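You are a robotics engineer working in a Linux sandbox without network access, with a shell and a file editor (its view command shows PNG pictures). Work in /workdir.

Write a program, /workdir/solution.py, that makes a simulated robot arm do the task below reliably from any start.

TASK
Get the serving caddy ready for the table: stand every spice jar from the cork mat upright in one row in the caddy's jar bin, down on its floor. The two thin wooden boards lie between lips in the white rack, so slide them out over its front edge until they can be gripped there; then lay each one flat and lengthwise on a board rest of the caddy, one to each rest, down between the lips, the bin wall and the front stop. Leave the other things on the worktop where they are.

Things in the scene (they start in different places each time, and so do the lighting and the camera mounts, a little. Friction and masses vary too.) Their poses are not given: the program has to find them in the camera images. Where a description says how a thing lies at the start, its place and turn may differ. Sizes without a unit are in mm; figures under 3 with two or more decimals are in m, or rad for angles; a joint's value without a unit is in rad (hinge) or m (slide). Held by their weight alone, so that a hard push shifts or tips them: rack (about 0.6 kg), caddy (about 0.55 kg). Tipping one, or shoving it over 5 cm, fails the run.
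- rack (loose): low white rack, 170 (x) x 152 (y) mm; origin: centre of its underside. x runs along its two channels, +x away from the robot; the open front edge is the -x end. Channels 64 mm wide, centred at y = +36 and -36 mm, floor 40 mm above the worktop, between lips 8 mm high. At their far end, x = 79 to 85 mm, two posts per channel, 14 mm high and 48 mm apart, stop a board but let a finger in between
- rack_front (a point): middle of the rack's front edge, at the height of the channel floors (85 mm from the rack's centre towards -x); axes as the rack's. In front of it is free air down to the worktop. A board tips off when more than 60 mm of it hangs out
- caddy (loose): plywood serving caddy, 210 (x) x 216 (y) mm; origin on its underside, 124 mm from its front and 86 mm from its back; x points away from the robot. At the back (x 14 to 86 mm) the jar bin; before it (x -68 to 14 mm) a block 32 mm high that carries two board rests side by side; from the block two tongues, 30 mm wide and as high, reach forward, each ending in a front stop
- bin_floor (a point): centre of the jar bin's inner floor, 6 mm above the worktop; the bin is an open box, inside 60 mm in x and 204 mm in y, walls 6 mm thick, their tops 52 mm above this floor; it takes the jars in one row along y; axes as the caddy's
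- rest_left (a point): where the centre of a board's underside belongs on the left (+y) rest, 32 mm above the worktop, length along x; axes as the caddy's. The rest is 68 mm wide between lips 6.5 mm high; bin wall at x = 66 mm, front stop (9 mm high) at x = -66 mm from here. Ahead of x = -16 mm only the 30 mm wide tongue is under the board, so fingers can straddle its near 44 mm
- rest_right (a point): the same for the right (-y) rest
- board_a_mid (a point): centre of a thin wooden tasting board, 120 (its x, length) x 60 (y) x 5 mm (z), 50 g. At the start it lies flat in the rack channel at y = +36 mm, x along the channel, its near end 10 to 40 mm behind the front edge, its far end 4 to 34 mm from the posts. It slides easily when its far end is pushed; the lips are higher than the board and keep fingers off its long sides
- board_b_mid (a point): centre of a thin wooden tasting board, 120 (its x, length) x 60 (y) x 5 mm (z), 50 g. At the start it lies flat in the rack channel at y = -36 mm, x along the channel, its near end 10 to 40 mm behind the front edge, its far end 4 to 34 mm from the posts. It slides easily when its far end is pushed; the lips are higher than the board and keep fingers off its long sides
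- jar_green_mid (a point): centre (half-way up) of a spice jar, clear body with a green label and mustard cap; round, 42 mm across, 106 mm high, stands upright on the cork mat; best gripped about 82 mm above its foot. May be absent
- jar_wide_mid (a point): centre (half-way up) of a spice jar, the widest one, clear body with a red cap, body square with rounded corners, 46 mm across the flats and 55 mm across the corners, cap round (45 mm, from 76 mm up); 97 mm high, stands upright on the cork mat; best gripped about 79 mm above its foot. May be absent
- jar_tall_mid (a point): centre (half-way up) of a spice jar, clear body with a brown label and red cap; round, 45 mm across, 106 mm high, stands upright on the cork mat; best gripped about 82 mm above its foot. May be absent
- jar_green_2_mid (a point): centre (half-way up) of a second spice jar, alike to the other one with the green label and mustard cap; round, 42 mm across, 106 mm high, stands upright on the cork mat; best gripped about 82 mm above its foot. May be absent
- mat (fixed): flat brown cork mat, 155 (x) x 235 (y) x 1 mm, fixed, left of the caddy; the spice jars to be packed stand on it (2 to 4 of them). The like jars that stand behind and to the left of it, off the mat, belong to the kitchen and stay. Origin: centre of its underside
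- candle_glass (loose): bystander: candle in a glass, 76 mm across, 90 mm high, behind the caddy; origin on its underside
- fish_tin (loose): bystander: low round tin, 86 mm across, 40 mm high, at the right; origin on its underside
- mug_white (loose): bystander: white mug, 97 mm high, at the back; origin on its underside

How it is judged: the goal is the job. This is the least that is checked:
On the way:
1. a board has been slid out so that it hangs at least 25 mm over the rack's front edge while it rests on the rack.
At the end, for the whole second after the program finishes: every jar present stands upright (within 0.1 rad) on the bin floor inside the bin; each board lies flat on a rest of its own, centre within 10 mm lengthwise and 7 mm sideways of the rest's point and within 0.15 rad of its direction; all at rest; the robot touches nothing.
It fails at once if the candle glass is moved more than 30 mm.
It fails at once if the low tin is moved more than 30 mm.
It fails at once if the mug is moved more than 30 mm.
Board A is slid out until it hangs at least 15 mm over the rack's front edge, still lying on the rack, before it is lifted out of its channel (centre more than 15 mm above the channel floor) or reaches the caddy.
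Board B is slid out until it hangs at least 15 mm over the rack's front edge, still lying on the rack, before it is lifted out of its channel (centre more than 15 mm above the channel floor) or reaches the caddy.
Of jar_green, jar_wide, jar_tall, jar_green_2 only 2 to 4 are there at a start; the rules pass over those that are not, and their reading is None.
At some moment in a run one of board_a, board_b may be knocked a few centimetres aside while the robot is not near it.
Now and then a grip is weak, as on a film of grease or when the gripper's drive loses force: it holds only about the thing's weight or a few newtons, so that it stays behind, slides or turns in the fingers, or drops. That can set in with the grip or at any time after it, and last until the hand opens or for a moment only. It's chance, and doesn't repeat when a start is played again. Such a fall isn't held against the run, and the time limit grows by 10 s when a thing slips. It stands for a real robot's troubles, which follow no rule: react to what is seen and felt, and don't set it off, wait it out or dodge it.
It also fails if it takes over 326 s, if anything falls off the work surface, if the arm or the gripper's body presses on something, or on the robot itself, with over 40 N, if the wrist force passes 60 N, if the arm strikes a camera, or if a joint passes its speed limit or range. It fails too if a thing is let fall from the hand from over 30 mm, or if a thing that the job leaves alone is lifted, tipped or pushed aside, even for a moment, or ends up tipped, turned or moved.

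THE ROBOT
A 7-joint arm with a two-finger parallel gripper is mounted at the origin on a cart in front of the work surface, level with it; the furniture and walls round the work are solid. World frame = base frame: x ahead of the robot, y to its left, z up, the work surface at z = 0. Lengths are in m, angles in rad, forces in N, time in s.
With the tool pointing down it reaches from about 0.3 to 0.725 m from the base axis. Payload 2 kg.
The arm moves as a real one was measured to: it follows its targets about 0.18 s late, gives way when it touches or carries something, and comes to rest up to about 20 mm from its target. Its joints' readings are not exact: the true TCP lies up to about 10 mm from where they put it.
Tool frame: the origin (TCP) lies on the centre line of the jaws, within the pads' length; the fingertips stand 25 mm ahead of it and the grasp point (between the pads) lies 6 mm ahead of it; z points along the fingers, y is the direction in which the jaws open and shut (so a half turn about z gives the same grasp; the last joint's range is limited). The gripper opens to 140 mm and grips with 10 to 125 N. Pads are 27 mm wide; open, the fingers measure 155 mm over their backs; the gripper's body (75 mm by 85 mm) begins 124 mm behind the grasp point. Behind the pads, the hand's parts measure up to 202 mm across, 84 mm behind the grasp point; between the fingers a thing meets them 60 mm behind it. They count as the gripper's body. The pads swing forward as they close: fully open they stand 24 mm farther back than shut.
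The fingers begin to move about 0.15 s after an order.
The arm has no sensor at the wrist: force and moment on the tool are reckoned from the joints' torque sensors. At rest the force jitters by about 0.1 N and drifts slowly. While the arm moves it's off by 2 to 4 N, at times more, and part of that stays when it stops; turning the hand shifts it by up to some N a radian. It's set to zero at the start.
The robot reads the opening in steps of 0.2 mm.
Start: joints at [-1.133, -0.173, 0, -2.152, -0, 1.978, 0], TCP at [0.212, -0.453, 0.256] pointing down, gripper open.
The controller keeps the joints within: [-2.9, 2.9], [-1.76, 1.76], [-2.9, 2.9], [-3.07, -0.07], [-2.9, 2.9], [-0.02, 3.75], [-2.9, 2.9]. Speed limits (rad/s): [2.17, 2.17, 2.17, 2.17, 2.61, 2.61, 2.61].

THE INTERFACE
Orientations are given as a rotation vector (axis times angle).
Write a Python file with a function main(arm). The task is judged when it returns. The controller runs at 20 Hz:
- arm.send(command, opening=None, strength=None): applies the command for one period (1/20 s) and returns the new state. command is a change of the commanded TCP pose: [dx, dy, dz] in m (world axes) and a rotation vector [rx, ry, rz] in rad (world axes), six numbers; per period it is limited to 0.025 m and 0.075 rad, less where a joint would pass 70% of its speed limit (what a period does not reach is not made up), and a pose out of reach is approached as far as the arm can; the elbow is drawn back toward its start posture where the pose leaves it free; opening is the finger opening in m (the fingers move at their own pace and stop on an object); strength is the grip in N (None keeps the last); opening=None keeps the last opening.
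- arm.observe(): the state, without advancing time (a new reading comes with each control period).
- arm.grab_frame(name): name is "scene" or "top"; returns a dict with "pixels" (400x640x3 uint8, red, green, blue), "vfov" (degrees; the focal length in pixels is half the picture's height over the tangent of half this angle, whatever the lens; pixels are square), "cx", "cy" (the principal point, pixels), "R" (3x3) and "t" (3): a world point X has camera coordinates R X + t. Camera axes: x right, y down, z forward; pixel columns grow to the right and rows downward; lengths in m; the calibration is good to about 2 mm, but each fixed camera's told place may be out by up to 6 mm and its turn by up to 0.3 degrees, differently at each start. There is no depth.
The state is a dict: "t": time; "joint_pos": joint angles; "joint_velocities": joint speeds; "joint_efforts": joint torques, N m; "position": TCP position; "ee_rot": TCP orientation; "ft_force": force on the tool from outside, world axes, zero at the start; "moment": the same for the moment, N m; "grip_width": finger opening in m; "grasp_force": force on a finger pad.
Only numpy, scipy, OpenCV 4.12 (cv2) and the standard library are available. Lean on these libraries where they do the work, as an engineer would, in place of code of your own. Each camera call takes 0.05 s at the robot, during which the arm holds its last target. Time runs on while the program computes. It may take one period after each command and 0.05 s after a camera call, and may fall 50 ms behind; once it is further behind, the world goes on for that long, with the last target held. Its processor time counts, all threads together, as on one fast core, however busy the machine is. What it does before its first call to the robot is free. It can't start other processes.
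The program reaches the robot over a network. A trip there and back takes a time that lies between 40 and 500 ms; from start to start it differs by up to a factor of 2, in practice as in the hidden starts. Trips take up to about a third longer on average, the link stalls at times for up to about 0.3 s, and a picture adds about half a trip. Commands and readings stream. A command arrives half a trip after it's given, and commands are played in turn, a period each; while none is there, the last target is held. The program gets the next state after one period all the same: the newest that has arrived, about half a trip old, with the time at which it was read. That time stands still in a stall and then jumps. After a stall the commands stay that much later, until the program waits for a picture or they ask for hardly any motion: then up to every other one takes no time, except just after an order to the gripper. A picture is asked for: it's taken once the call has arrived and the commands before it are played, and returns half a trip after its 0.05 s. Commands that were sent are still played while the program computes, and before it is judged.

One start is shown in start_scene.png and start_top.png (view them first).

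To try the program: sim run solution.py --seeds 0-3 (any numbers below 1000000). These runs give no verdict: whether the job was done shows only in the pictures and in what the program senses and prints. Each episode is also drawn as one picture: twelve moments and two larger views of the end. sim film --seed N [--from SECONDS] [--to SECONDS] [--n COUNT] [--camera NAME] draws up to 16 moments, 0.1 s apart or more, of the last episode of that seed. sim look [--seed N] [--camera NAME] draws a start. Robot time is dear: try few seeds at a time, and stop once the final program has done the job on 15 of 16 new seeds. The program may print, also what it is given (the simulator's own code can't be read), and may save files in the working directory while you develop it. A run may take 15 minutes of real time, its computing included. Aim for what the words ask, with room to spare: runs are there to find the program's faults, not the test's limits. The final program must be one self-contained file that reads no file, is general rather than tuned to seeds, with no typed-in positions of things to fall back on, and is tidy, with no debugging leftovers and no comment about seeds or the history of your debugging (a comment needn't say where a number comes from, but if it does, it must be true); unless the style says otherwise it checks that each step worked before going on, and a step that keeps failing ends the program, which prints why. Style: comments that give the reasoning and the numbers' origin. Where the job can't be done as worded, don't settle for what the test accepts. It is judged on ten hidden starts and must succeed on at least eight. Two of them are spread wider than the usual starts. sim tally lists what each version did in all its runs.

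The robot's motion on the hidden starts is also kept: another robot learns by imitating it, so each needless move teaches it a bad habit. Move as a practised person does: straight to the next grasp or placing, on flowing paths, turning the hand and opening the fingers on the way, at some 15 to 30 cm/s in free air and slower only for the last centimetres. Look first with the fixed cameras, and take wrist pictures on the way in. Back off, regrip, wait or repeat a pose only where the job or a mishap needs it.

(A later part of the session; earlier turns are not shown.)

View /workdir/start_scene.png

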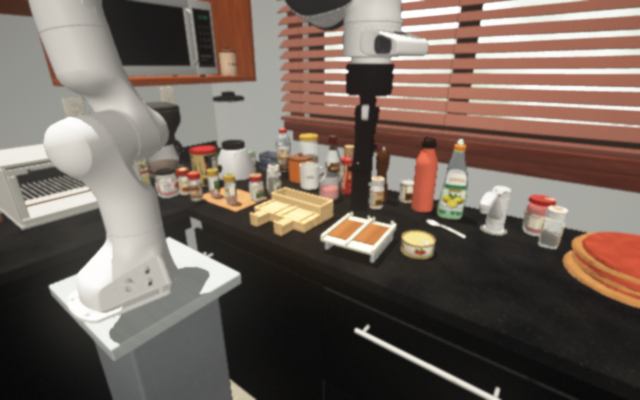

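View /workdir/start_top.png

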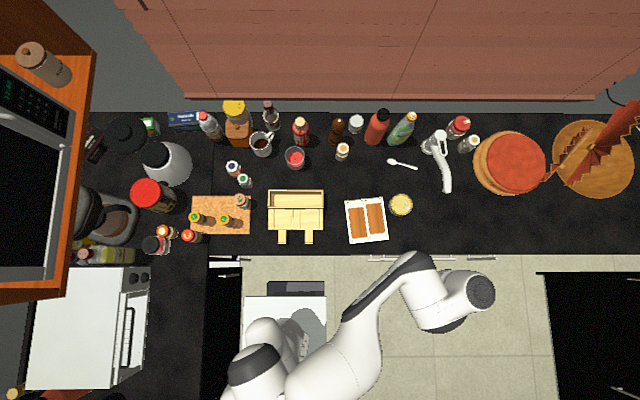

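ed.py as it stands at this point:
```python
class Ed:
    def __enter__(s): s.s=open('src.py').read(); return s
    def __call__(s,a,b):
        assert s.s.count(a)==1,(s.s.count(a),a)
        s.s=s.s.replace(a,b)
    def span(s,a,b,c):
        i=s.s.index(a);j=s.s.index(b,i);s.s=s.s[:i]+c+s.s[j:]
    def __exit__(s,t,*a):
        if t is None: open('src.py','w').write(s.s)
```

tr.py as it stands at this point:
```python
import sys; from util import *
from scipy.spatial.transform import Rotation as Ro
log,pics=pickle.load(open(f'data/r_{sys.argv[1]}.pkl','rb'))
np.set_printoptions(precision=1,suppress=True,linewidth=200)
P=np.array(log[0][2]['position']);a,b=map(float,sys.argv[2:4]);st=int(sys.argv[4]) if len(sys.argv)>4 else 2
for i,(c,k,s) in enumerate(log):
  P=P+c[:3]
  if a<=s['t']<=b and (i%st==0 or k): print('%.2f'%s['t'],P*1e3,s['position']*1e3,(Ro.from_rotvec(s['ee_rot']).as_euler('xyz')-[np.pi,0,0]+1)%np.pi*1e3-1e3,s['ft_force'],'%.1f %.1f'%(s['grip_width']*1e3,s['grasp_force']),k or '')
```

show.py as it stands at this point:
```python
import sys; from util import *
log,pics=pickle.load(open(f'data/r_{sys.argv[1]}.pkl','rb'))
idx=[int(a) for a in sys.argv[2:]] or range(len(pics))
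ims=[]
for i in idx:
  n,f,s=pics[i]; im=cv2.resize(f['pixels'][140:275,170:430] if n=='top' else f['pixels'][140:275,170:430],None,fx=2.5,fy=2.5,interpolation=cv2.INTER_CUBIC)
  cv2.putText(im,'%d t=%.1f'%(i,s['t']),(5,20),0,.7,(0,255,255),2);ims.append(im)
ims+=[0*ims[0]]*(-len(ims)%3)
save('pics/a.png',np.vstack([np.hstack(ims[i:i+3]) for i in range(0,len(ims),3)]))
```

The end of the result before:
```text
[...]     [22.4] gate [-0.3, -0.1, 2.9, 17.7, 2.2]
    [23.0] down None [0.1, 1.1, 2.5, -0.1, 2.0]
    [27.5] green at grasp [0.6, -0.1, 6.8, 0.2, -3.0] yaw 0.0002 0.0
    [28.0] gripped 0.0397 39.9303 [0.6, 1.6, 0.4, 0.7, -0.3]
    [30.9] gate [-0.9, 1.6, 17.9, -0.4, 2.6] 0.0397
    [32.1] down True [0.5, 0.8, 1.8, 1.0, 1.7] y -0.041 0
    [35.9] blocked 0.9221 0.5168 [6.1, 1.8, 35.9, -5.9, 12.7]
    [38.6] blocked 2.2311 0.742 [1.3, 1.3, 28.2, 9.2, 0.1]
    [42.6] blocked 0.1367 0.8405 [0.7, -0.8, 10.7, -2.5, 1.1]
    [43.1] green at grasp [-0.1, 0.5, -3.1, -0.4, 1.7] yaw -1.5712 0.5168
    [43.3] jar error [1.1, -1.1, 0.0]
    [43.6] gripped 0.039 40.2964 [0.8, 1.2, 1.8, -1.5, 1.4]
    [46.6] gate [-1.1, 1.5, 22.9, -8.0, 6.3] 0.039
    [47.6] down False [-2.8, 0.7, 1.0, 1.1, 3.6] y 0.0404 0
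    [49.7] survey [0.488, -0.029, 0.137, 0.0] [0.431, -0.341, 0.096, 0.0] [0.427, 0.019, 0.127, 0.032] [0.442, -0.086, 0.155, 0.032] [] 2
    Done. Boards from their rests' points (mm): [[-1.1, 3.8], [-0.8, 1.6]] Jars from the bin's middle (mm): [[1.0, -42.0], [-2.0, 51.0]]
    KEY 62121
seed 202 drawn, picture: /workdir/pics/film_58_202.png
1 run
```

```bash
cd /workdir; sim tally | tail -3; python - <<'EOF'
from ed import Ed
with Ed() as r:
    r('''                return hand.arrive(0.004, 0.009)
''','''                hand.arrive(0.004, 0.009)
                return
''')
    r('''                return hand.arrive(0.004, 0.004)
''','''                hand.arrive(0.004, 0.004)
                return
''')
    r('''            if hand.sink(grasp, 0.06 if cost > 0.2 else BRISK):         # turning alone costs 0.16 at most
''','''            if hand.sink(grasp, 0.06 if cost > 0.2 else BRISK):         # turning alone costs 0.16 at most
''')
    r('''# 22 mm of pad are enough''','''# 22 mm of the pads are on it: enough''')
EOF
grep -v '#D' src.py > solution.py; python -m pyflakes solution.py; awk 'length>120' solution.py; sim run solution.py --seeds 300-307
```

```text
version 14, solution.py as it stands: 6 runs, on seeds 200-205; peak wrist force 38 N, highest fall 2 mm, largest shift of a thing to be left alone 0 mm
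version 15, dev.py: 1 runs, on seeds 202; peak wrist force 36 N, highest fall 0 mm, largest shift of a thing to be left alone 0 mm
version 16, dev.py: 1 runs, on seeds 202; peak wrist force 14 N, highest fall 0 mm, largest shift of a thing to be left alone 0 mm
seed 300: ran (48.78 s, 0.19 s of it while the program computed)
  peaks (forces smoothed over 0.04 s; joint_speed as a share of its limit): {'wrist_N': 8.47, 'joint_speed': 0.59}
  printed:
    Done. Boards from their rests' points (mm): [[0.4, 0.7], [0.6, 0.1]] Jars from the bin's middle (mm): [[1.0, -63.0], [-1.0, -2.0], [-1.0, 58.0]]
seed 301: ran (26.07 s, 0.12 s of it while the program computed)
  peaks (forces smoothed over 0.04 s; joint_speed as a share of its limit): {'wrist_N': 24.51, 'joint_speed': 0.54}
  printed:
    21.1 s: the hand has run into something
    Stopped: a board cannot be found lying flat
seed 302: ran (56.59 s, 0.18 s of it while the program computed)
  peaks (forces smoothed over 0.04 s; joint_speed as a share of its limit): {'wrist_N': 10.27, 'joint_speed': 0.55}
  printed:
    Done. Boards from their rests' points (mm): [[2.2, 2.7], [2.4, 0.0]] Jars from the bin's middle (mm): [[2.0, -61.0], [0.0, 5.0], [-1.0, 65.0]]
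seed 303: ran (46.89 s, 0.18 s of it while the program computed)
  peaks (forces smoothed over 0.04 s; joint_speed as a share of its limit): {'wrist_N': 7.83, 'joint_speed': 0.6}
  printed:
    Done. Boards from their rests' points (mm): [[-2.0, -1.1], [0.4, -1.9]] Jars from the bin's middle (mm): [[1.0, -64.0], [0.0, 0.0], [-2.0, 63.0]]
seed 304: ran (59.52 s, 0.25 s of it while the program computed)
  peaks (forces smoothed over 0.04 s; joint_speed as a share of its limit): {'wrist_N': 10.38, 'joint_speed': 0.49}
  printed:
    38.5 s: the grip went weak
    Done. Boards from their rests' points (mm): [[-0.6, -0.4], [-3.5, 0.5]] Jars from the bin's middle (mm): [[0.0, -60.0], [1.0, 0.0], [-2.0, 63.0]]
seed 305: ran (48.54 s, 0.23 s of it while the program computed)
  peaks (forces smoothed over 0.04 s; joint_speed as a share of its limit): {'wrist_N': 8.83, 'joint_speed': 0.48}
  printed:
    8.9 s: the grip went weak
    Done. Boards from their rests' points (mm): [[4.4, 3.5], [-1.8, 0.8]] Jars from the bin's middle (mm): [[2.0, -41.0], [-1.0, 39.0]]
seed 306: ran (43.23 s, 0.18 s of it while the program computed)
  peaks (forces smoothed over 0.04 s; joint_speed as a share of its limit): {'wrist_N': 8.64, 'joint_speed': 0.48}
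  printed:
    Done. Boards from their rests' points (mm): [[-4.4, -0.3], [-3.4, 1.2]] Jars from the bin's middle (mm): [[1.0, -41.0], [-3.0, 47.0]]
seed 307: ran (60.23 s, 0.19 s of it while the program computed)
  peaks (forces smoothed over 0.04 s; joint_speed as a share of its limit): {'wrist_N': 9.14, 'joint_speed': 0.44}
  printed:
    Done. Boards from their rests' points (mm): [[2.8, 1.2], [-2.1, 1.2]] Jars from the bin's middle (mm): [[1.0, -74.0], [-1.0, -28.0], [0.0, 26.0], [-2.0, 78.0]]
seed 300 drawn, picture: /workdir/pics/film_66_300.png
seed 301 drawn, picture: /workdir/pics/film_66_301.png
seed 302 drawn, picture: /workdir/pics/film_66_302.png
seed 303 drawn, picture: /workdir/pics/film_66_303.png
seed 304 drawn, picture: /workdir/pics/film_66_304.png
seed 305 drawn, picture: /workdir/pics/film_66_305.png
seed 306 drawn, picture: /workdir/pics/film_66_306.png
seed 307 drawn, picture: /workdir/pics/film_66_307.png
8 run
```

```bash
cd /workdir; sim film --seed 301 --from 16.5 --to 24 --n 16 --camera scene
```

View /workdir/pics/film_66_301.png

```text
picture: /workdir/pics/part_8_301.png
```

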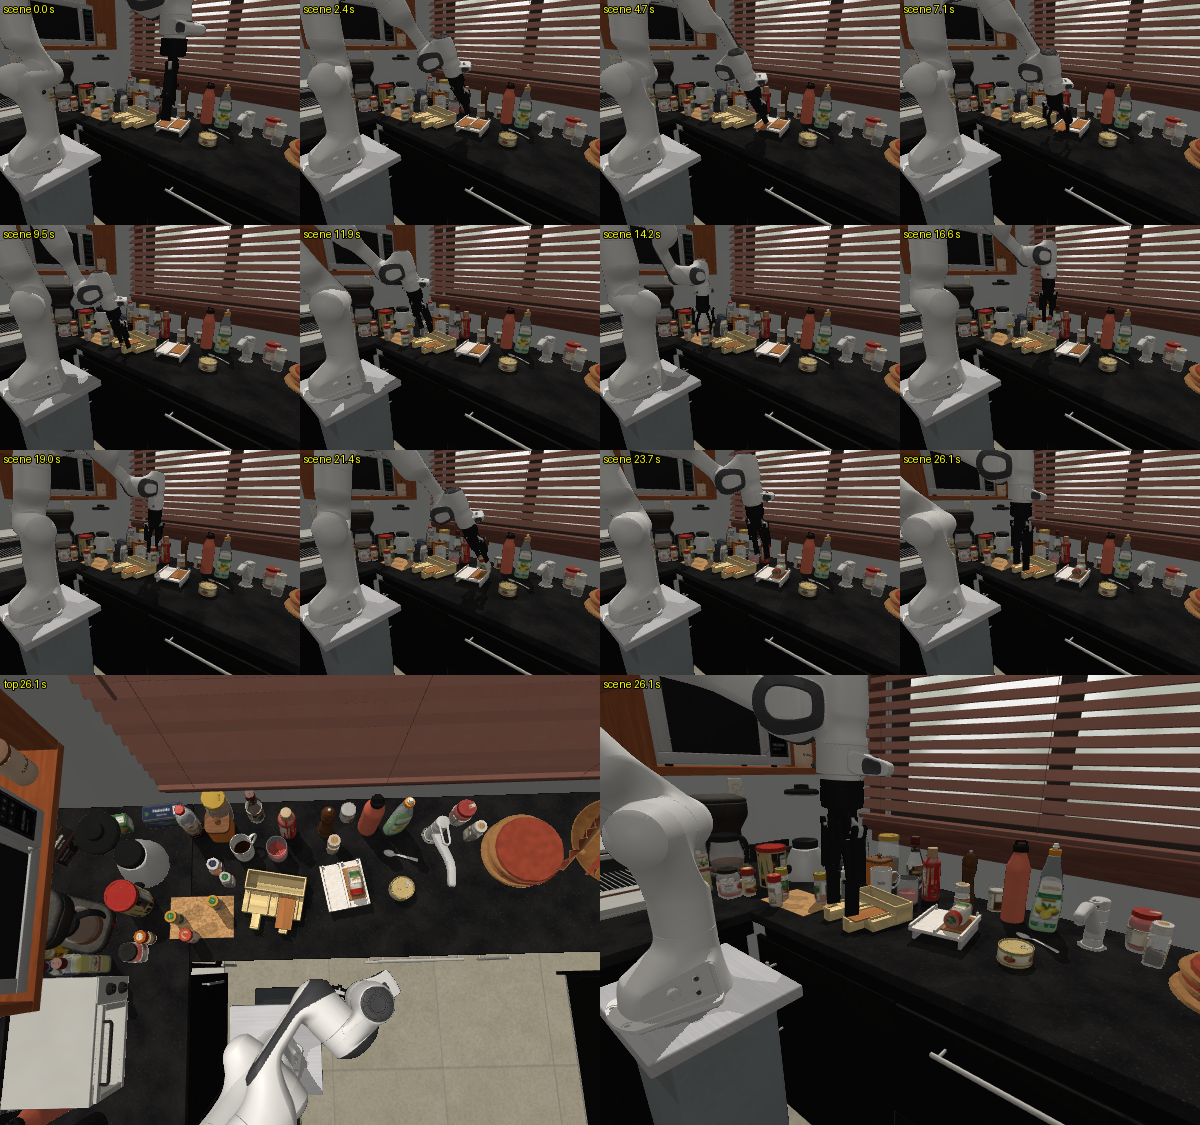

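```bash
cd /workdir; python - <<'EOF'
from ed import Ed
with Ed() as r:
    r('''        self.sure = True                # whether the pictures agree with all of the above
''','''        self.sure = True                # whether the pictures agree with all of the above
        self.free_height = 0.0          # TCP height above which the fingers are clear of what they let go
''')
    r('hand.fingers(0.0, above=0.07)','hand.fingers(0.0, above=self.free_height)')
    r('hand.fingers(0.095, above=0.09)','hand.fingers(0.095, above=self.free_height)')
    r('hand.fingers(JAR_OPENING, above=OVER_JARS + 0.01)','hand.fingers(JAR_OPENING, above=self.free_height)')
    r('''        self.boards.append(self.rests[rest_index])
''','''        self.boards.append(self.rests[rest_index])
        self.free_height = hand.position[2] + 0.025
''')
    r('''        self.last_jar = goal
''','''        self.last_jar, self.free_height = goal, OVER_JARS + 0.01
''')
EOF
grep -n "free_height" src.py; cat src.py rec.py > dev.py; sim run dev.py --seeds 301 2>&1 | grep -v 'tip contrast'
```

```text
798:        self.free_height = 0.0          # TCP height above which the fingers are clear of what they let go
984:        hand.fingers(0.0, above=self.free_height)
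1058:            hand.fingers(0.095, above=self.free_height)
1129:        self.free_height = hand.position[2] + 0.025
1207:        hand.fingers(JAR_OPENING, above=self.free_height)
1262:        self.last_jar, self.free_height = goal, OVER_JARS + 0.01
seed 301: ran (56.97 s, 0.21 s of it while the program computed)
  peaks (forces smoothed over 0.04 s; joint_speed as a share of its limit): {'wrist_N': 9.22, 'joint_speed': 0.53}
  printed:
    [0.1] survey [0.529, -0.01, -0.182, 0.0] [0.565, -0.267, 0.172, 0.0] [0.543, -0.235, 0.173, 0.04] [0.571, -0.303, 0.172, 0.04] [('wide', [0.411, 0.132, 0.001]), ('tall', [0.393, 0.285, 0.001]), ('green', [0.456, 0.337, 0.001]), ('green', [0.507, 0.194, 0.001])] 0
    [3.6] touch [0.0, -6.0, -0.0] [4.3, 1.1, 7.5, 2.9, 10.9] [0.3, 0.5, 6.2]
    [4.7] drawn 0.054 0.0481 [22.1, 1.0, 9.3, 2.1, 22.2] [5.1, -0.3, 6.6]
    [6.2] overhang 0.0461 [0.566, -0.268, 0.18, 0.0] [2.0, -0.8, 1.7, -16.7, -1.3]
    [7.3] gripped 0.0582 40.332 [-2.3, 1.4, -2.6, 1.4, -6.9]
    [9.5] hover [-2.5, 3.2, -1.9, 3.4, -6.3] miss [-1.1, -2.5, 0.0] -0.0119
    [10.0] gate [-1.9, -0.3, 1.6, -7.1, -0.6]
    [10.6] down None [-0.0, -2.6, 1.3, 0.9, -2.2]
    [13.8] wide at grasp [0.7, -1.3, 7.0, 0.1, -2.6] yaw -0.3202 0.032
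    [14.3] gripped 0.0435 40.4286 [1.7, 0.5, 0.2, 1.0, 0.5]
    [16.6] gate [-0.5, 0.8, 14.7, -0.5, 0.1] 0.0435
    [17.7] down True [1.1, 0.8, 2.3, 1.6, 1.2] y -0.0742 0.0052
    [21.9] touch [0.0, -6.0, -0.5] [2.8, -1.1, 11.0, -0.6, 13.6] [1.3, -0.8, 5.5]
    [23.0] drawn 0.069 0.0617 [18.4, -0.1, 9.2, -3.9, 18.6] [4.8, -0.3, 3.8]
    [24.6] jar error [2.0, 2.0, 0.0]
    [24.6] overhang 0.0448 [0.566, -0.268, 0.18, 0.0] [4.2, 0.9, 7.5, -18.3, 8.5]
    [25.8] gripped 0.058 40.5485 [-2.5, 0.4, -0.4, 1.9, -5.6]
    [29.6] hover [-0.3, 1.2, -1.8, -1.4, -5.4] miss [-2.4, -0.3, 0.0] -0.0013
    [30.1] gate [-1.2, 1.4, -0.5, -1.4, -2.2]
    [30.6] down None [0.5, -1.7, 1.4, 0.5, 0.7]
    [34.7] green at grasp [1.9, 0.2, 8.0, 2.8, 0.5] yaw 0.5264 0.0524
    [35.2] gripped 0.0397 39.616 [2.1, 1.0, -0.4, 3.8, 0.9]
    [37.3] gate [-1.9, 3.1, 2.0, 8.5, 1.8] 0.0397
    [38.7] down False [1.9, -0.8, 1.4, -1.2, 0.1] y -0.0238 0.0055
    [41.8] tall at grasp [-1.2, -0.9, 8.7, -1.3, -3.4] yaw -0.0013 0.0
    [42.0] jar error [-1.8, -3.2, 0.0]
    [42.3] gripped 0.043 39.4391 [0.0, 0.5, 0.3, -0.6, -0.7]
    [44.8] gate [-3.7, 0.3, -3.5, -1.2, -1.3] 0.043
    [46.2] down False [1.5, -0.1, 2.0, 0.7, -0.4] y 0.0215 0.0047
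    [49.4] green at grasp [0.0, 0.5, 6.2, -1.6, -1.2] yaw -0.0016 0.0
    [49.6] jar error [2.5, 1.3, 0.0]
    [49.9] gripped 0.0397 40.207 [0.8, 1.4, 1.0, -1.4, 1.5]
    [52.2] gate [-3.8, 0.7, -0.4, -2.9, -0.6] 0.0397
    [53.5] down False [0.8, -0.6, 1.8, 1.7, -1.8] y 0.0739 0
    [55.5] survey [0.529, -0.01, -0.182, 0.0] [0.566, -0.268, 0.18, 0.0] [0.487, 0.05, -0.182, 0.032] [0.467, -0.053, -0.196, 0.032] [] 4
    Done. Boards from their rests' points (mm): [[-0.7, -0.4], [-1.8, -0.9]] Jars from the bin's middle (mm): [[1.0, -72.0], [-1.0, -28.0], [2.0, 23.0], [-2.0, 74.0]]
    KEY 35617
seed 301 drawn, picture: /workdir/pics/film_67_301.png
1 run
```

```bash
cd /workdir; grep -v '#D' src.py > solution.py; python -m pyflakes solution.py; awk 'length>120' solution.py; sim run solution.py --seeds 400-407 | grep -v -e drawn -e printed:
```

```text
seed 400: ran (71.48 s, 0.31 s of it while the program computed)
  peaks (forces smoothed over 0.04 s; joint_speed as a share of its limit): {'wrist_N': 13.55, 'joint_speed': 0.59}
    9.3 s: the grip went weak
    Done. Boards from their rests' points (mm): [[-8.3, 0.5], [-0.5, 0.7]] Jars from the bin's middle (mm): [[2.0, -76.0], [3.0, -30.0], [-1.0, 19.0], [1.0, 80.0]]
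seed 401: ran (67.67 s, 0.4 s of it while the program computed)
  peaks (forces smoothed over 0.04 s; joint_speed as a share of its limit): {'wrist_N': 9.88, 'joint_speed': 0.36}
    28.8 s: the grip went weak
    44.2 s: the grip went weak
    Done. Boards from their rests' points (mm): [[-1.3, 2.7], [-3.3, -0.2]] Jars from the bin's middle (mm): [[2.0, -62.0], [-1.0, 1.0], [-0.0, 59.0]]
seed 402: ran (64.7 s, 0.37 s of it while the program computed)
  peaks (forces smoothed over 0.04 s; joint_speed as a share of its limit): {'wrist_N': 9.67, 'joint_speed': 0.61}
    33.0 s: things are not where they were left
    Done. Boards from their rests' points (mm): [[-0.4, 1.2], [1.8, -0.6]] Jars from the bin's middle (mm): [[3.0, -76.0], [2.0, -28.0], [1.0, 23.0], [0.0, 72.0]]
seed 403: ran (62.2 s, 0.2 s of it while the program computed)
  peaks (forces smoothed over 0.04 s; joint_speed as a share of its limit): {'wrist_N': 10.44, 'joint_speed': 0.55}
    Done. Boards from their rests' points (mm): [[0.7, 3.6], [2.0, 0.9]] Jars from the bin's middle (mm): [[3.0, -76.0], [3.0, -30.0], [-1.0, 20.0], [-3.0, 72.0]]
seed 404: ran (52.21 s, 0.18 s of it while the program computed)
  peaks (forces smoothed over 0.04 s; joint_speed as a share of its limit): {'wrist_N': 9.35, 'joint_speed': 0.52}
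    Done. Boards from their rests' points (mm): [[1.4, 2.0], [-2.7, -0.6]] Jars from the bin's middle (mm): [[1.0, -63.0], [3.0, -1.0], [1.0, 60.0]]
seed 405: ran (60.25 s, 0.34 s of it while the program computed)
  peaks (forces smoothed over 0.04 s; joint_speed as a share of its limit): {'wrist_N': 9.54, 'joint_speed': 0.66}
    46.9 s: the grip went weak
    Done. Boards from their rests' points (mm): [[0.5, -1.8], [-4.0, 4.0]] Jars from the bin's middle (mm): [[2.0, -61.0], [0.0, -0.0], [-1.0, 60.0]]
seed 406: ran (60.78 s, 0.25 s of it while the program computed)
  peaks (forces smoothed over 0.04 s; joint_speed as a share of its limit): {'wrist_N': 9.51, 'joint_speed': 0.56}
    9.2 s: the grip went weak
    Done. Boards from their rests' points (mm): [[0.3, 1.7], [0.1, 3.8]] Jars from the bin's middle (mm): [[0.0, -62.0], [1.0, 4.0], [0.0, 67.0]]
seed 407: ran (49.88 s, 0.23 s of it while the program computed)
  peaks (forces smoothed over 0.04 s; joint_speed as a share of its limit): {'wrist_N': 9.38, 'joint_speed': 0.56}
    Done. Boards from their rests' points (mm): [[-1.2, 0.5], [-1.3, 3.3]] Jars from the bin's middle (mm): [[1.0, -65.0], [-0.0, -2.0], [0.0, 63.0]]
8 run
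```

```bash
cd /workdir; sim run dev.py --seeds 402,406 2>&1 | grep -v -e 'tip contrast' -e gate -e drawn -e touch
```

```text
seed 402: ran (64.7 s, 0.32 s of it while the program computed)
  peaks (forces smoothed over 0.04 s; joint_speed as a share of its limit): {'wrist_N': 8.84, 'joint_speed': 0.61}
  printed:
    [0.2] survey [0.542, -0.032, 0.115, 0.0] [0.499, -0.355, 0.191, 0.0] [0.478, -0.322, 0.191, 0.04] [0.506, -0.39, 0.193, 0.04] [('wide', [0.451, 0.139, 0.001]), ('tall', [0.357, 0.259, 0.001]), ('green', [0.487, 0.336, 0.001]), ('green', [0.533, 0.271, 0.001])] 0
    [6.4] overhang 0.0461 [0.499, -0.355, 0.191, 0.0] [3.7, 0.1, 1.7, -14.6, -1.3]
    [7.8] gripped 0.0582 40.5673 [-1.9, -0.7, -1.8, 0.5, -5.5]
    [11.4] hover [1.9, 0.9, -1.1, -5.3, 0.6] miss [-0.1, 0.8, 0.0] 0.0067
    [12.4] down None [0.9, 0.2, 2.3, 0.3, 1.6]
    [19.6] overhang 0.0481 [0.499, -0.355, 0.191, 0.0] [3.2, 0.4, 4.4, -16.6, 5.7]
    [21.0] gripped 0.058 41.4742 [-1.6, -0.9, 0.5, 1.7, -4.4]
    [23.7] hover [-1.5, -0.3, -0.7, -1.2, -4.8] miss [-2.1, 1.3, 0.0] -0.0026
    [24.9] down None [0.3, 0.4, 1.5, -0.3, 0.7]
    [28.6] wide at grasp [-0.5, -0.6, 7.2, 4.1, -1.1] yaw -0.002 0.0006
    [29.0] UNSURE
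    [29.2] gripped 0.0435 40.2566 [1.4, 0.3, 0.4, 3.7, 0.3]
    [32.5] down False [1.3, 0.2, 2.0, 1.3, -0.2] y -0.0742 0.0052
    32.9 s: things are not where they were left
    [36.0] survey [0.542, -0.032, 0.115, 0.0] [0.499, -0.355, 0.191, 0.0] [0.484, 0.015, 0.113, 0.032] [0.497, -0.09, 0.112, 0.032] [('tall', [0.357, 0.259, 0.001]), ('green', [0.487, 0.336, 0.001]), ('green', [0.533, 0.271, 0.001])] 1
    [39.7] green at grasp [0.8, 1.7, 8.7, -2.1, -3.7] yaw -0.0021 0.0
    [40.3] gripped 0.0397 39.4719 [1.6, 1.3, -0.3, -1.0, -6.3]
    [44.6] down True [2.1, -1.2, 2.9, 0.2, -1.6] y -0.0269 0.0048
    [48.1] tall at grasp [-3.3, -0.0, 8.1, -4.2, -3.8] yaw -0.5278 0.0524
    [48.4] jar error [2.9, -2.1, 0.0]
    [48.6] gripped 0.0428 39.5217 [0.0, 0.8, 1.6, -3.4, 1.7]
    [52.9] down True [2.1, -0.1, 2.6, 3.5, -0.4] y 0.02 0.0042
    [56.3] green at grasp [0.4, 1.7, 6.5, -2.6, -0.1] yaw -0.0026 0.0
    [56.6] jar error [1.4, 2.4, 0.0]
    [56.9] gripped 0.0397 39.56 [1.2, 2.3, 1.1, -2.0, 1.7]
    [61.0] down True [2.7, -0.5, 2.8, 2.5, -1.4] y 0.0733 0
    [63.2] survey [0.542, -0.032, 0.115, 0.0] [0.499, -0.355, 0.191, 0.0] [0.484, 0.014, 0.098, 0.032] [0.498, -0.09, 0.108, 0.032] [] 4
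    Done. Boards from their rests' points (mm): [[-0.2, 0.5], [1.1, -0.3]] Jars from the bin's middle (mm): [[4.0, -76.0], [3.0, -29.0], [1.0, 22.0], [0.0, 72.0]]
    KEY 46707
seed 406: ran (61.3 s, 0.33 s of it while the program computed)
  peaks (forces smoothed over 0.04 s; joint_speed as a share of its limit): {'wrist_N': 9.78, 'joint_speed': 0.56}
  printed:
    [0.2] survey [0.554, -0.065, 0.075, 0.0] [0.514, -0.383, 0.014, 0.0] [0.502, -0.347, 0.013, 0.04] [0.501, -0.419, 0.015, 0.04] [('wide', [0.364, 0.257, 0.001]), ('tall', [0.51, 0.233, 0.001]), ('green', [0.51, 0.365, 0.001])] 0
    [6.4] overhang 0.0474 [0.514, -0.383, 0.014, 0.0] [5.1, -3.2, 3.8, -13.6, 2.8]
    [7.8] gripped 0.0582 40.3504 [-0.7, 1.1, -1.7, 2.4, -5.1]
    9.2 s: the grip went weak
    [11.8] survey [0.554, -0.065, 0.075, 0.0] [0.513, -0.384, 0.027, 0.0] [0.441, -0.351, 0.02, 0.04] [0.501, -0.42, 0.029, 0.04] [('wide', [0.364, 0.257, 0.001]), ('tall', [0.51, 0.233, 0.001]), ('green', [0.51, 0.365, 0.001])] 0
    [13.7] overhang 0.0467 [0.513, -0.384, 0.027, 0.0] [-5.8, 4.4, 1.0, -0.1, -1.7]
    [15.2] gripped 0.058 40.2347 [2.9, -1.7, -0.1, 2.6, -1.3]
    [18.2] hover [2.0, 1.6, -1.2, -1.2, 0.6] miss [-0.9, 0.2, 0.0] 0.0156
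    [19.3] down None [1.0, 0.9, 2.3, -5.7, 2.7]
    [26.3] overhang 0.0491 [0.514, -0.386, 0.046, 0.0] [2.4, 0.6, 4.0, -16.4, 3.9]
    [27.8] gripped 0.0582 40.0249 [-2.5, -1.1, -0.5, 2.0, -7.4]
    [30.4] hover [-1.8, 0.2, -1.4, -0.9, -5.4] miss [-1.8, 1.7, 0.0] 0.0396
    [31.8] down None [1.6, -0.4, 1.5, -2.7, 2.3]
    [36.2] tall at grasp [1.6, 1.0, 5.9, 5.0, -0.4] yaw 0.005 0.0
    [36.8] gripped 0.043 39.6698 [2.4, 1.6, 0.9, 5.9, -0.3]
    [40.3] down False [0.1, -0.1, 1.2, 2.5, 0.0] y -0.0617 0
    [43.9] wide at grasp [-3.3, 0.6, 8.1, -0.5, -5.2] yaw 0.0535 0.104
    [44.3] jar error [1.9, -1.2, 0.0]
    [44.5] gripped 0.0435 40.5216 [0.7, 0.9, 1.2, -2.2, 1.0]
    [48.6] down True [0.9, 0.2, 2.1, -0.3, 1.8] y 0.0006 0
    [52.6] green at grasp [1.8, 1.2, 6.3, -6.3, -2.4] yaw -0.7917 0.0785
    [52.9] jar error [-0.1, 2.7, 0.0]
    [53.2] gripped 0.0397 40.1545 [1.9, 1.6, 0.2, -3.2, 0.6]
    [57.5] down False [1.7, -1.0, 1.5, 6.1, -3.1] y 0.0641 0
    [59.8] survey [0.554, -0.065, 0.075, 0.0] [0.514, -0.387, 0.06, 0.0] [0.499, -0.016, 0.107, 0.032] [0.505, -0.117, 0.06, 0.032] [] 3
    Done. Boards from their rests' points (mm): [[1.1, 1.4], [0.1, 3.8]] Jars from the bin's middle (mm): [[2.0, -63.0], [-0.0, 3.0], [-0.0, 67.0]]
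    KEY 3305
2 run
```

```bash
cd /workdir; python tr.py 3305 7.5 9.4 1; echo; python tr.py 3305 15 16.3 1;  python - <<'EOF'
import pickle
log,pics=pickle.load(open('data/r_46707.pkl','rb'))
print([round(p[2]['t'],1) for p in pics])
EOF
python show.py 46707 6 7 8
```

View /workdir/pics/a.png

```text
7.53 [ 398.7 -362.9   52.6] [ 397.9 -359.3   53. ] [   4.4 -345.2   12.4] [-3.3 -0.9 -0.3] 95.0 0.0 
7.58 [ 398.7 -362.6   52.8] [ 397.9 -359.3   52.7] [   4.1 -345.3   12.2] [-3.4 -1.3 -0.7] 91.0 0.0 
7.63 [ 398.8 -362.3   53.1] [ 397.9 -359.2   52.5] [   4.3 -345.1   12.3] [-3.2 -1.3 -1.2] 78.9 0.0 
7.68 [ 398.8 -362.    53.3] [ 397.9 -359.1   52.4] [   4.4 -344.9   12.5] [-3.1 -1.2 -1.1] 66.5 0.0 
7.73 [ 398.8 -361.8   53.6] [ 397.8 -359.2   52.4] [   4.2 -344.8   12.4] [-4.6  0.8  4.6] 58.2 40.6 
7.78 [ 398.9 -361.5   53.8] [ 398.  -359.1   52.5] [   3.9 -345.    12.7] [-4.  -0.8  2.8] 58.2 40.3 
7.83 [ 398.9 -361.3   54. ] [ 398.1 -359.1   52.5] [   3.9 -344.9   12.5] [-3.9 -0.4  3.1] 58.2 40.4 
7.88 [ 397.2 -358.6   62.2] [ 398.  -359.    52.4] [   3.9 -344.8   12.5] [-4.  -0.2  3.4] 58.2 40.4 
7.93 [ 394.9 -357.5   69.6] [ 398.1 -359.1   52.4] [   3.7 -344.7   12.6] [-2.7 -1.2 -0. ] 58.0 40.6 
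7.98 [ 394.3 -357.7   76.4] [ 398.  -359.    52.4] [   3.5 -344.5   12.8] [-2.7 -1.3 -0.7] 59.1 20.9 
8.03 [ 394.4 -357.7   84.7] [ 398.  -359.    52.3] [   3.5 -344.1   12.8] [-2.8 -0.7 -0.5] 59.8 4.0 
8.08 [ 393.  -356.5   69.1] [ 398.  -359.1   52.3] [   3.2 -344.    12.9] [-2.6 -0.7 -0.3] 60.0 2.1 
8.13 [ 394.4 -359.2   72.1] [ 397.9 -359.1   52.2] [   3.  -343.7   13. ] [-2.4 -0.7 -0.9] 60.0 1.9 
8.18 [ 396.4 -362.    67.1] [ 397.8 -359.1   52.7] [   3.  -343.6   13.4] [-2.3 -1.3 -1.7] 60.0 1.9 
8.23 [ 398.5 -364.8   60.3] [ 397.5 -359.1   54.3] [   3.4 -342.9   14.1] [-2.8 -1.5 -1.7] 60.0 1.8 
8.28 [ 400.8 -365.9   54.6] [ 397.1 -359.2   57.6] [   3.8 -340.8   14.3] [-3.3 -1.8 -3.2] 60.0 1.7 
8.33 [ 401.4 -366.2   61.8] [ 397.1 -359.4   61.8] [   3.3 -340.4   14.1] [-2.6 -0.7  0.6] 60.0 1.9 
8.38 [ 401.  -365.8   57.1] [ 397.9 -359.7   65.2] [   0.2 -342.8   14.8] [-2.  -0.   0.1] 60.0 1.6 
8.43 [ 400.9 -365.6   53.8] [ 398.8 -359.8   67.2] [  -2.8 -344.3   16.7] [-1.9 -0.6  0.4] 60.0 1.6 
8.48 [ 400.8 -365.5   51.1] [ 399.3 -359.4   67.3] [  -3.3 -344.3   18.2] [-2.6 -1.  -0.1] 60.0 1.2 
8.53 [ 400.6 -365.4   50.1] [ 399.5 -359.4   66.3] [  -3.5 -344.3   17.4] [-2.  -1.2  0.5] 60.0 1.3 
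8.59 [ 400.3 -365.2   51.6] [ 399.6 -359.4   64.2] [  -3.  -345.1   15.9] [-2.5 -1.6 -0.1] 60.0 1.8 
8.63 [ 399.8 -364.4   50.9] [ 399.2 -359.3   62.6] [  -2.1 -344.7   15.1] [-2.2 -1.5 -0.1] 60.0 1.9 
8.68 [ 399.4 -363.7   50.1] [ 399.  -359.3   60.8] [  -1.3 -345.1   14.2] [-1.7 -1.2  0.6] 60.0 2.0 
8.73 [ 398.9 -363.    50. ] [ 398.8 -359.3   58.7] [  -0.8 -345.8   13.5] [-2.2 -1.1  0.2] 60.0 2.1 
8.79 [ 398.4 -362.4   50.2] [ 398.6 -359.3   56. ] [  -0.5 -346.3   13.2] [-1.6 -1.5  0.1] 60.0 2.2 
8.83 [ 398.1 -361.8   50.5] [ 398.3 -359.3   54.2] [  -0.1 -345.9   12.8] [-1.4 -1.3  0.1] 60.0 2.3 
8.88 [ 397.8 -361.4   54.4] [ 397.9 -359.2   52.4] [   0.7 -344.7   12.5] [-2.5 -1.3 -0.5] 60.0 2.4 {'opening': 0.08498700000000001, 'strength': 40}
8.93 [ 397.4 -360.1   55.9] [ 397.5 -358.9   51.1] [   2.1 -343.8   12.2] [-2.2 -2.3 -0.3] 60.0 2.4 
8.98 [ 396.8 -358.5   58.1] [ 397.2 -358.6   50.3] [   3.3 -343.4   11.9] [-2.1 -1.9 -0.8] 60.0 2.1 
9.03 [ 396.3 -357.    59.8] [ 397.1 -358.4   49.9] [   3.8 -343.3   11.9] [-2.6 -1.8 -1.3] 60.0 1.9 
9.09 [ 396.2 -356.1   60.2] [ 397.1 -358.4   49.9] [   3.9 -343.3   11.7] [-2.6 -1.7 -1.2] 60.0 1.9 
9.13 [ 396.  -356.    60.5] [ 397.  -358.4   49.8] [   4.  -343.    11.9] [-2.5 -1.9 -1.4] 60.0 1.9 
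9.18 [ 395.7 -356.2   60.7] [ 397.  -358.4   49.8] [   3.7 -342.9   11.9] [-2.4 -2.1 -1.6] 63.8 0.0 
9.23 [ 395.5 -356.3   61. ] [ 397.  -358.4   49.8] [   3.5 -342.7   12.2] [-2.3 -1.8 -1.5] 76.0 0.0 
9.28 [ 395.4 -356.4   61.2] [ 397.1 -358.6   50. ] [   2.8 -342.8   12.5] [-1.8 -1.9 -1.5] 84.5 0.0 
9.33 [ 395.4 -356.5   61.5] [ 397.2 -358.8   50.6] [   1.6 -343.1   13.1] [-2.1 -2.  -1.6] 85.0 0.0 
9.38 [ 395.5 -356.5   61.8] [ 397.5 -359.2   51.4] [   0.2 -343.8   13.3] [-1.7 -1.6 -0.8] 85.0 0.0 

15.03 [ 404.1 -369.4   53.7] [ 400.8 -362.9   53.7] [  -2.3 -347.4   32.9] [-2.3 -1.9 -1.2] 66.5 0.0 
15.07 [ 404.  -369.5   53.7] [ 401.1 -362.7   53.6] [  -2.7 -347.6   33.4] [-3.7 -0.7  5.3] 58.0 40.8 
15.12 [ 403.8 -369.6   53.7] [ 401.7 -363.1   54.1] [  -4.  -348.7   33.8] [-1.7 -2.4  0. ] 58.0 40.2 
15.18 [ 403.1 -370.1   53.7] [ 401.7 -363.    54. ] [  -4.  -348.7   33.9] [-2.2 -2.   0.3] 58.0 40.2 
15.22 [ 400.7 -367.3   61.9] [ 401.7 -363.1   54. ] [  -4.  -348.8   33.7] [-1.9 -1.9  0.2] 58.0 40.2 
15.28 [ 396.7 -363.7   69.4] [ 401.7 -363.1   54.1] [  -3.9 -348.9   33.6] [-2.1 -2.   0.2] 58.0 40.2 
15.32 [ 393.7 -360.8   77.9] [ 401.7 -363.1   54. ] [  -3.8 -349.    33.4] [-2.  -2.   0.1] 58.0 40.2 
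15.38 [ 393.1 -361.    86.1] [ 401.7 -363.1   54.1] [  -3.7 -349.1   33.2] [-1.8 -2.  -0.2] 58.0 40.2 
15.43 [ 393.7 -360.    96.2] [ 401.6 -363.2   54. ] [  -3.5 -349.2   33.1] [-1.7 -1.9 -0.1] 58.0 40.2 
15.47 [ 395.4 -354.3   94.5] [ 401.4 -363.4   54.1] [  -3.6 -349.2   32.6] [-1.8 -1.6 -0.5] 58.0 40.2 
15.53 [ 397.2 -347.6   96.5] [ 401.3 -363.6   54.3] [  -4.  -348.9   33.2] [-1.8 -1.8 -1.9] 58.0 40.2 
15.57 [ 399.3 -341.7   98.5] [ 400.8 -363.6   55.4] [  -3.4 -346.6   34.2] [-2.1 -2.  -2.5] 58.0 40.2 
15.62 [ 402.9 -332.8   98.7] [ 400.1 -363.3   58.2] [  -1.3 -343.4   34.3] [-1.9 -1.5 -2.1] 58.0 40.2 
15.68 [ 406.4 -323.5  101.1] [ 399.6 -363.2   63. ] [   0.8 -340.9   34.2] [-2.2 -2.3 -3.8] 58.0 40.2 
15.72 [ 409.5 -310.9  103.8] [ 399.8 -363.    69.7] [   1.9 -340.8   33.5] [-3.  -1.7 -1.2] 58.0 40.2 
15.78 [ 411.6 -298.8  104.9] [ 400.9 -362.5   76.9] [   1.4 -344.1   32.5] [-1.2 -2.2 -0.6] 58.0 40.2 
15.82 [ 413.4 -287.9  105.3] [ 402.3 -361.    83.4] [  -0.5 -347.8   31.9] [-3.5 -2.8  0.4] 58.0 40.2 
15.88 [ 415.4 -275.3  105.5] [ 403.8 -358.    88.5] [  -3.6 -351.5   30.5] [-2.8 -3.  -0.5] 58.0 40.2 
15.93 [ 417.6 -261.9  105.6] [ 405.6 -351.7   92. ] [  -2.4 -354.4   28.7] [-2.8 -3.8 -0.9] 58.0 40.2 
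15.97 [ 419.7 -248.2  105.6] [ 407.7 -342.6   94.2] [   1.4 -355.4   27.6] [-2.3 -3.6 -1.2] 58.0 40.2 
16.02 [ 421.8 -234.5  105.6] [ 410.4 -331.5   95.6] [   4.8 -355.3   27.8] [-3.4 -3.  -0.9] 58.0 40.2 
16.07 [ 423.9 -220.7  105.6] [ 413.4 -319.2   96.6] [   7.1 -354.7   29.3] [-4.  -2.7 -1.1] 58.0 40.2 
16.12 [ 426.  -206.8  105.6] [ 416.4 -306.1   97.3] [   8.2 -353.7   31.9] [-2.2 -3.1 -1.6] 58.0 40.2 
16.18 [ 428.1 -193.   105.6] [ 419.7 -290.5   97.8] [   8.7 -352.1   35.5] [-1.8 -2.2 -1.6] 58.0 40.2 
16.23 [ 430.1 -179.2  105.6] [ 421.8 -279.    97.8] [   8.8 -350.7   38. ] [-3.  -2.1 -0.4] 58.0 40.2 
16.28 [ 432.2 -165.3  105.6] [ 424.5 -262.7   97.8] [   8.6 -348.6   41.7] [-3.2 -2.2 -1.1] 58.0 40.2 
[0.2, 3.4, 6.4, 11.4, 16.5, 19.6, 23.7, 29.0, 36.0, 40.1, 48.4, 56.6, 63.2]
```

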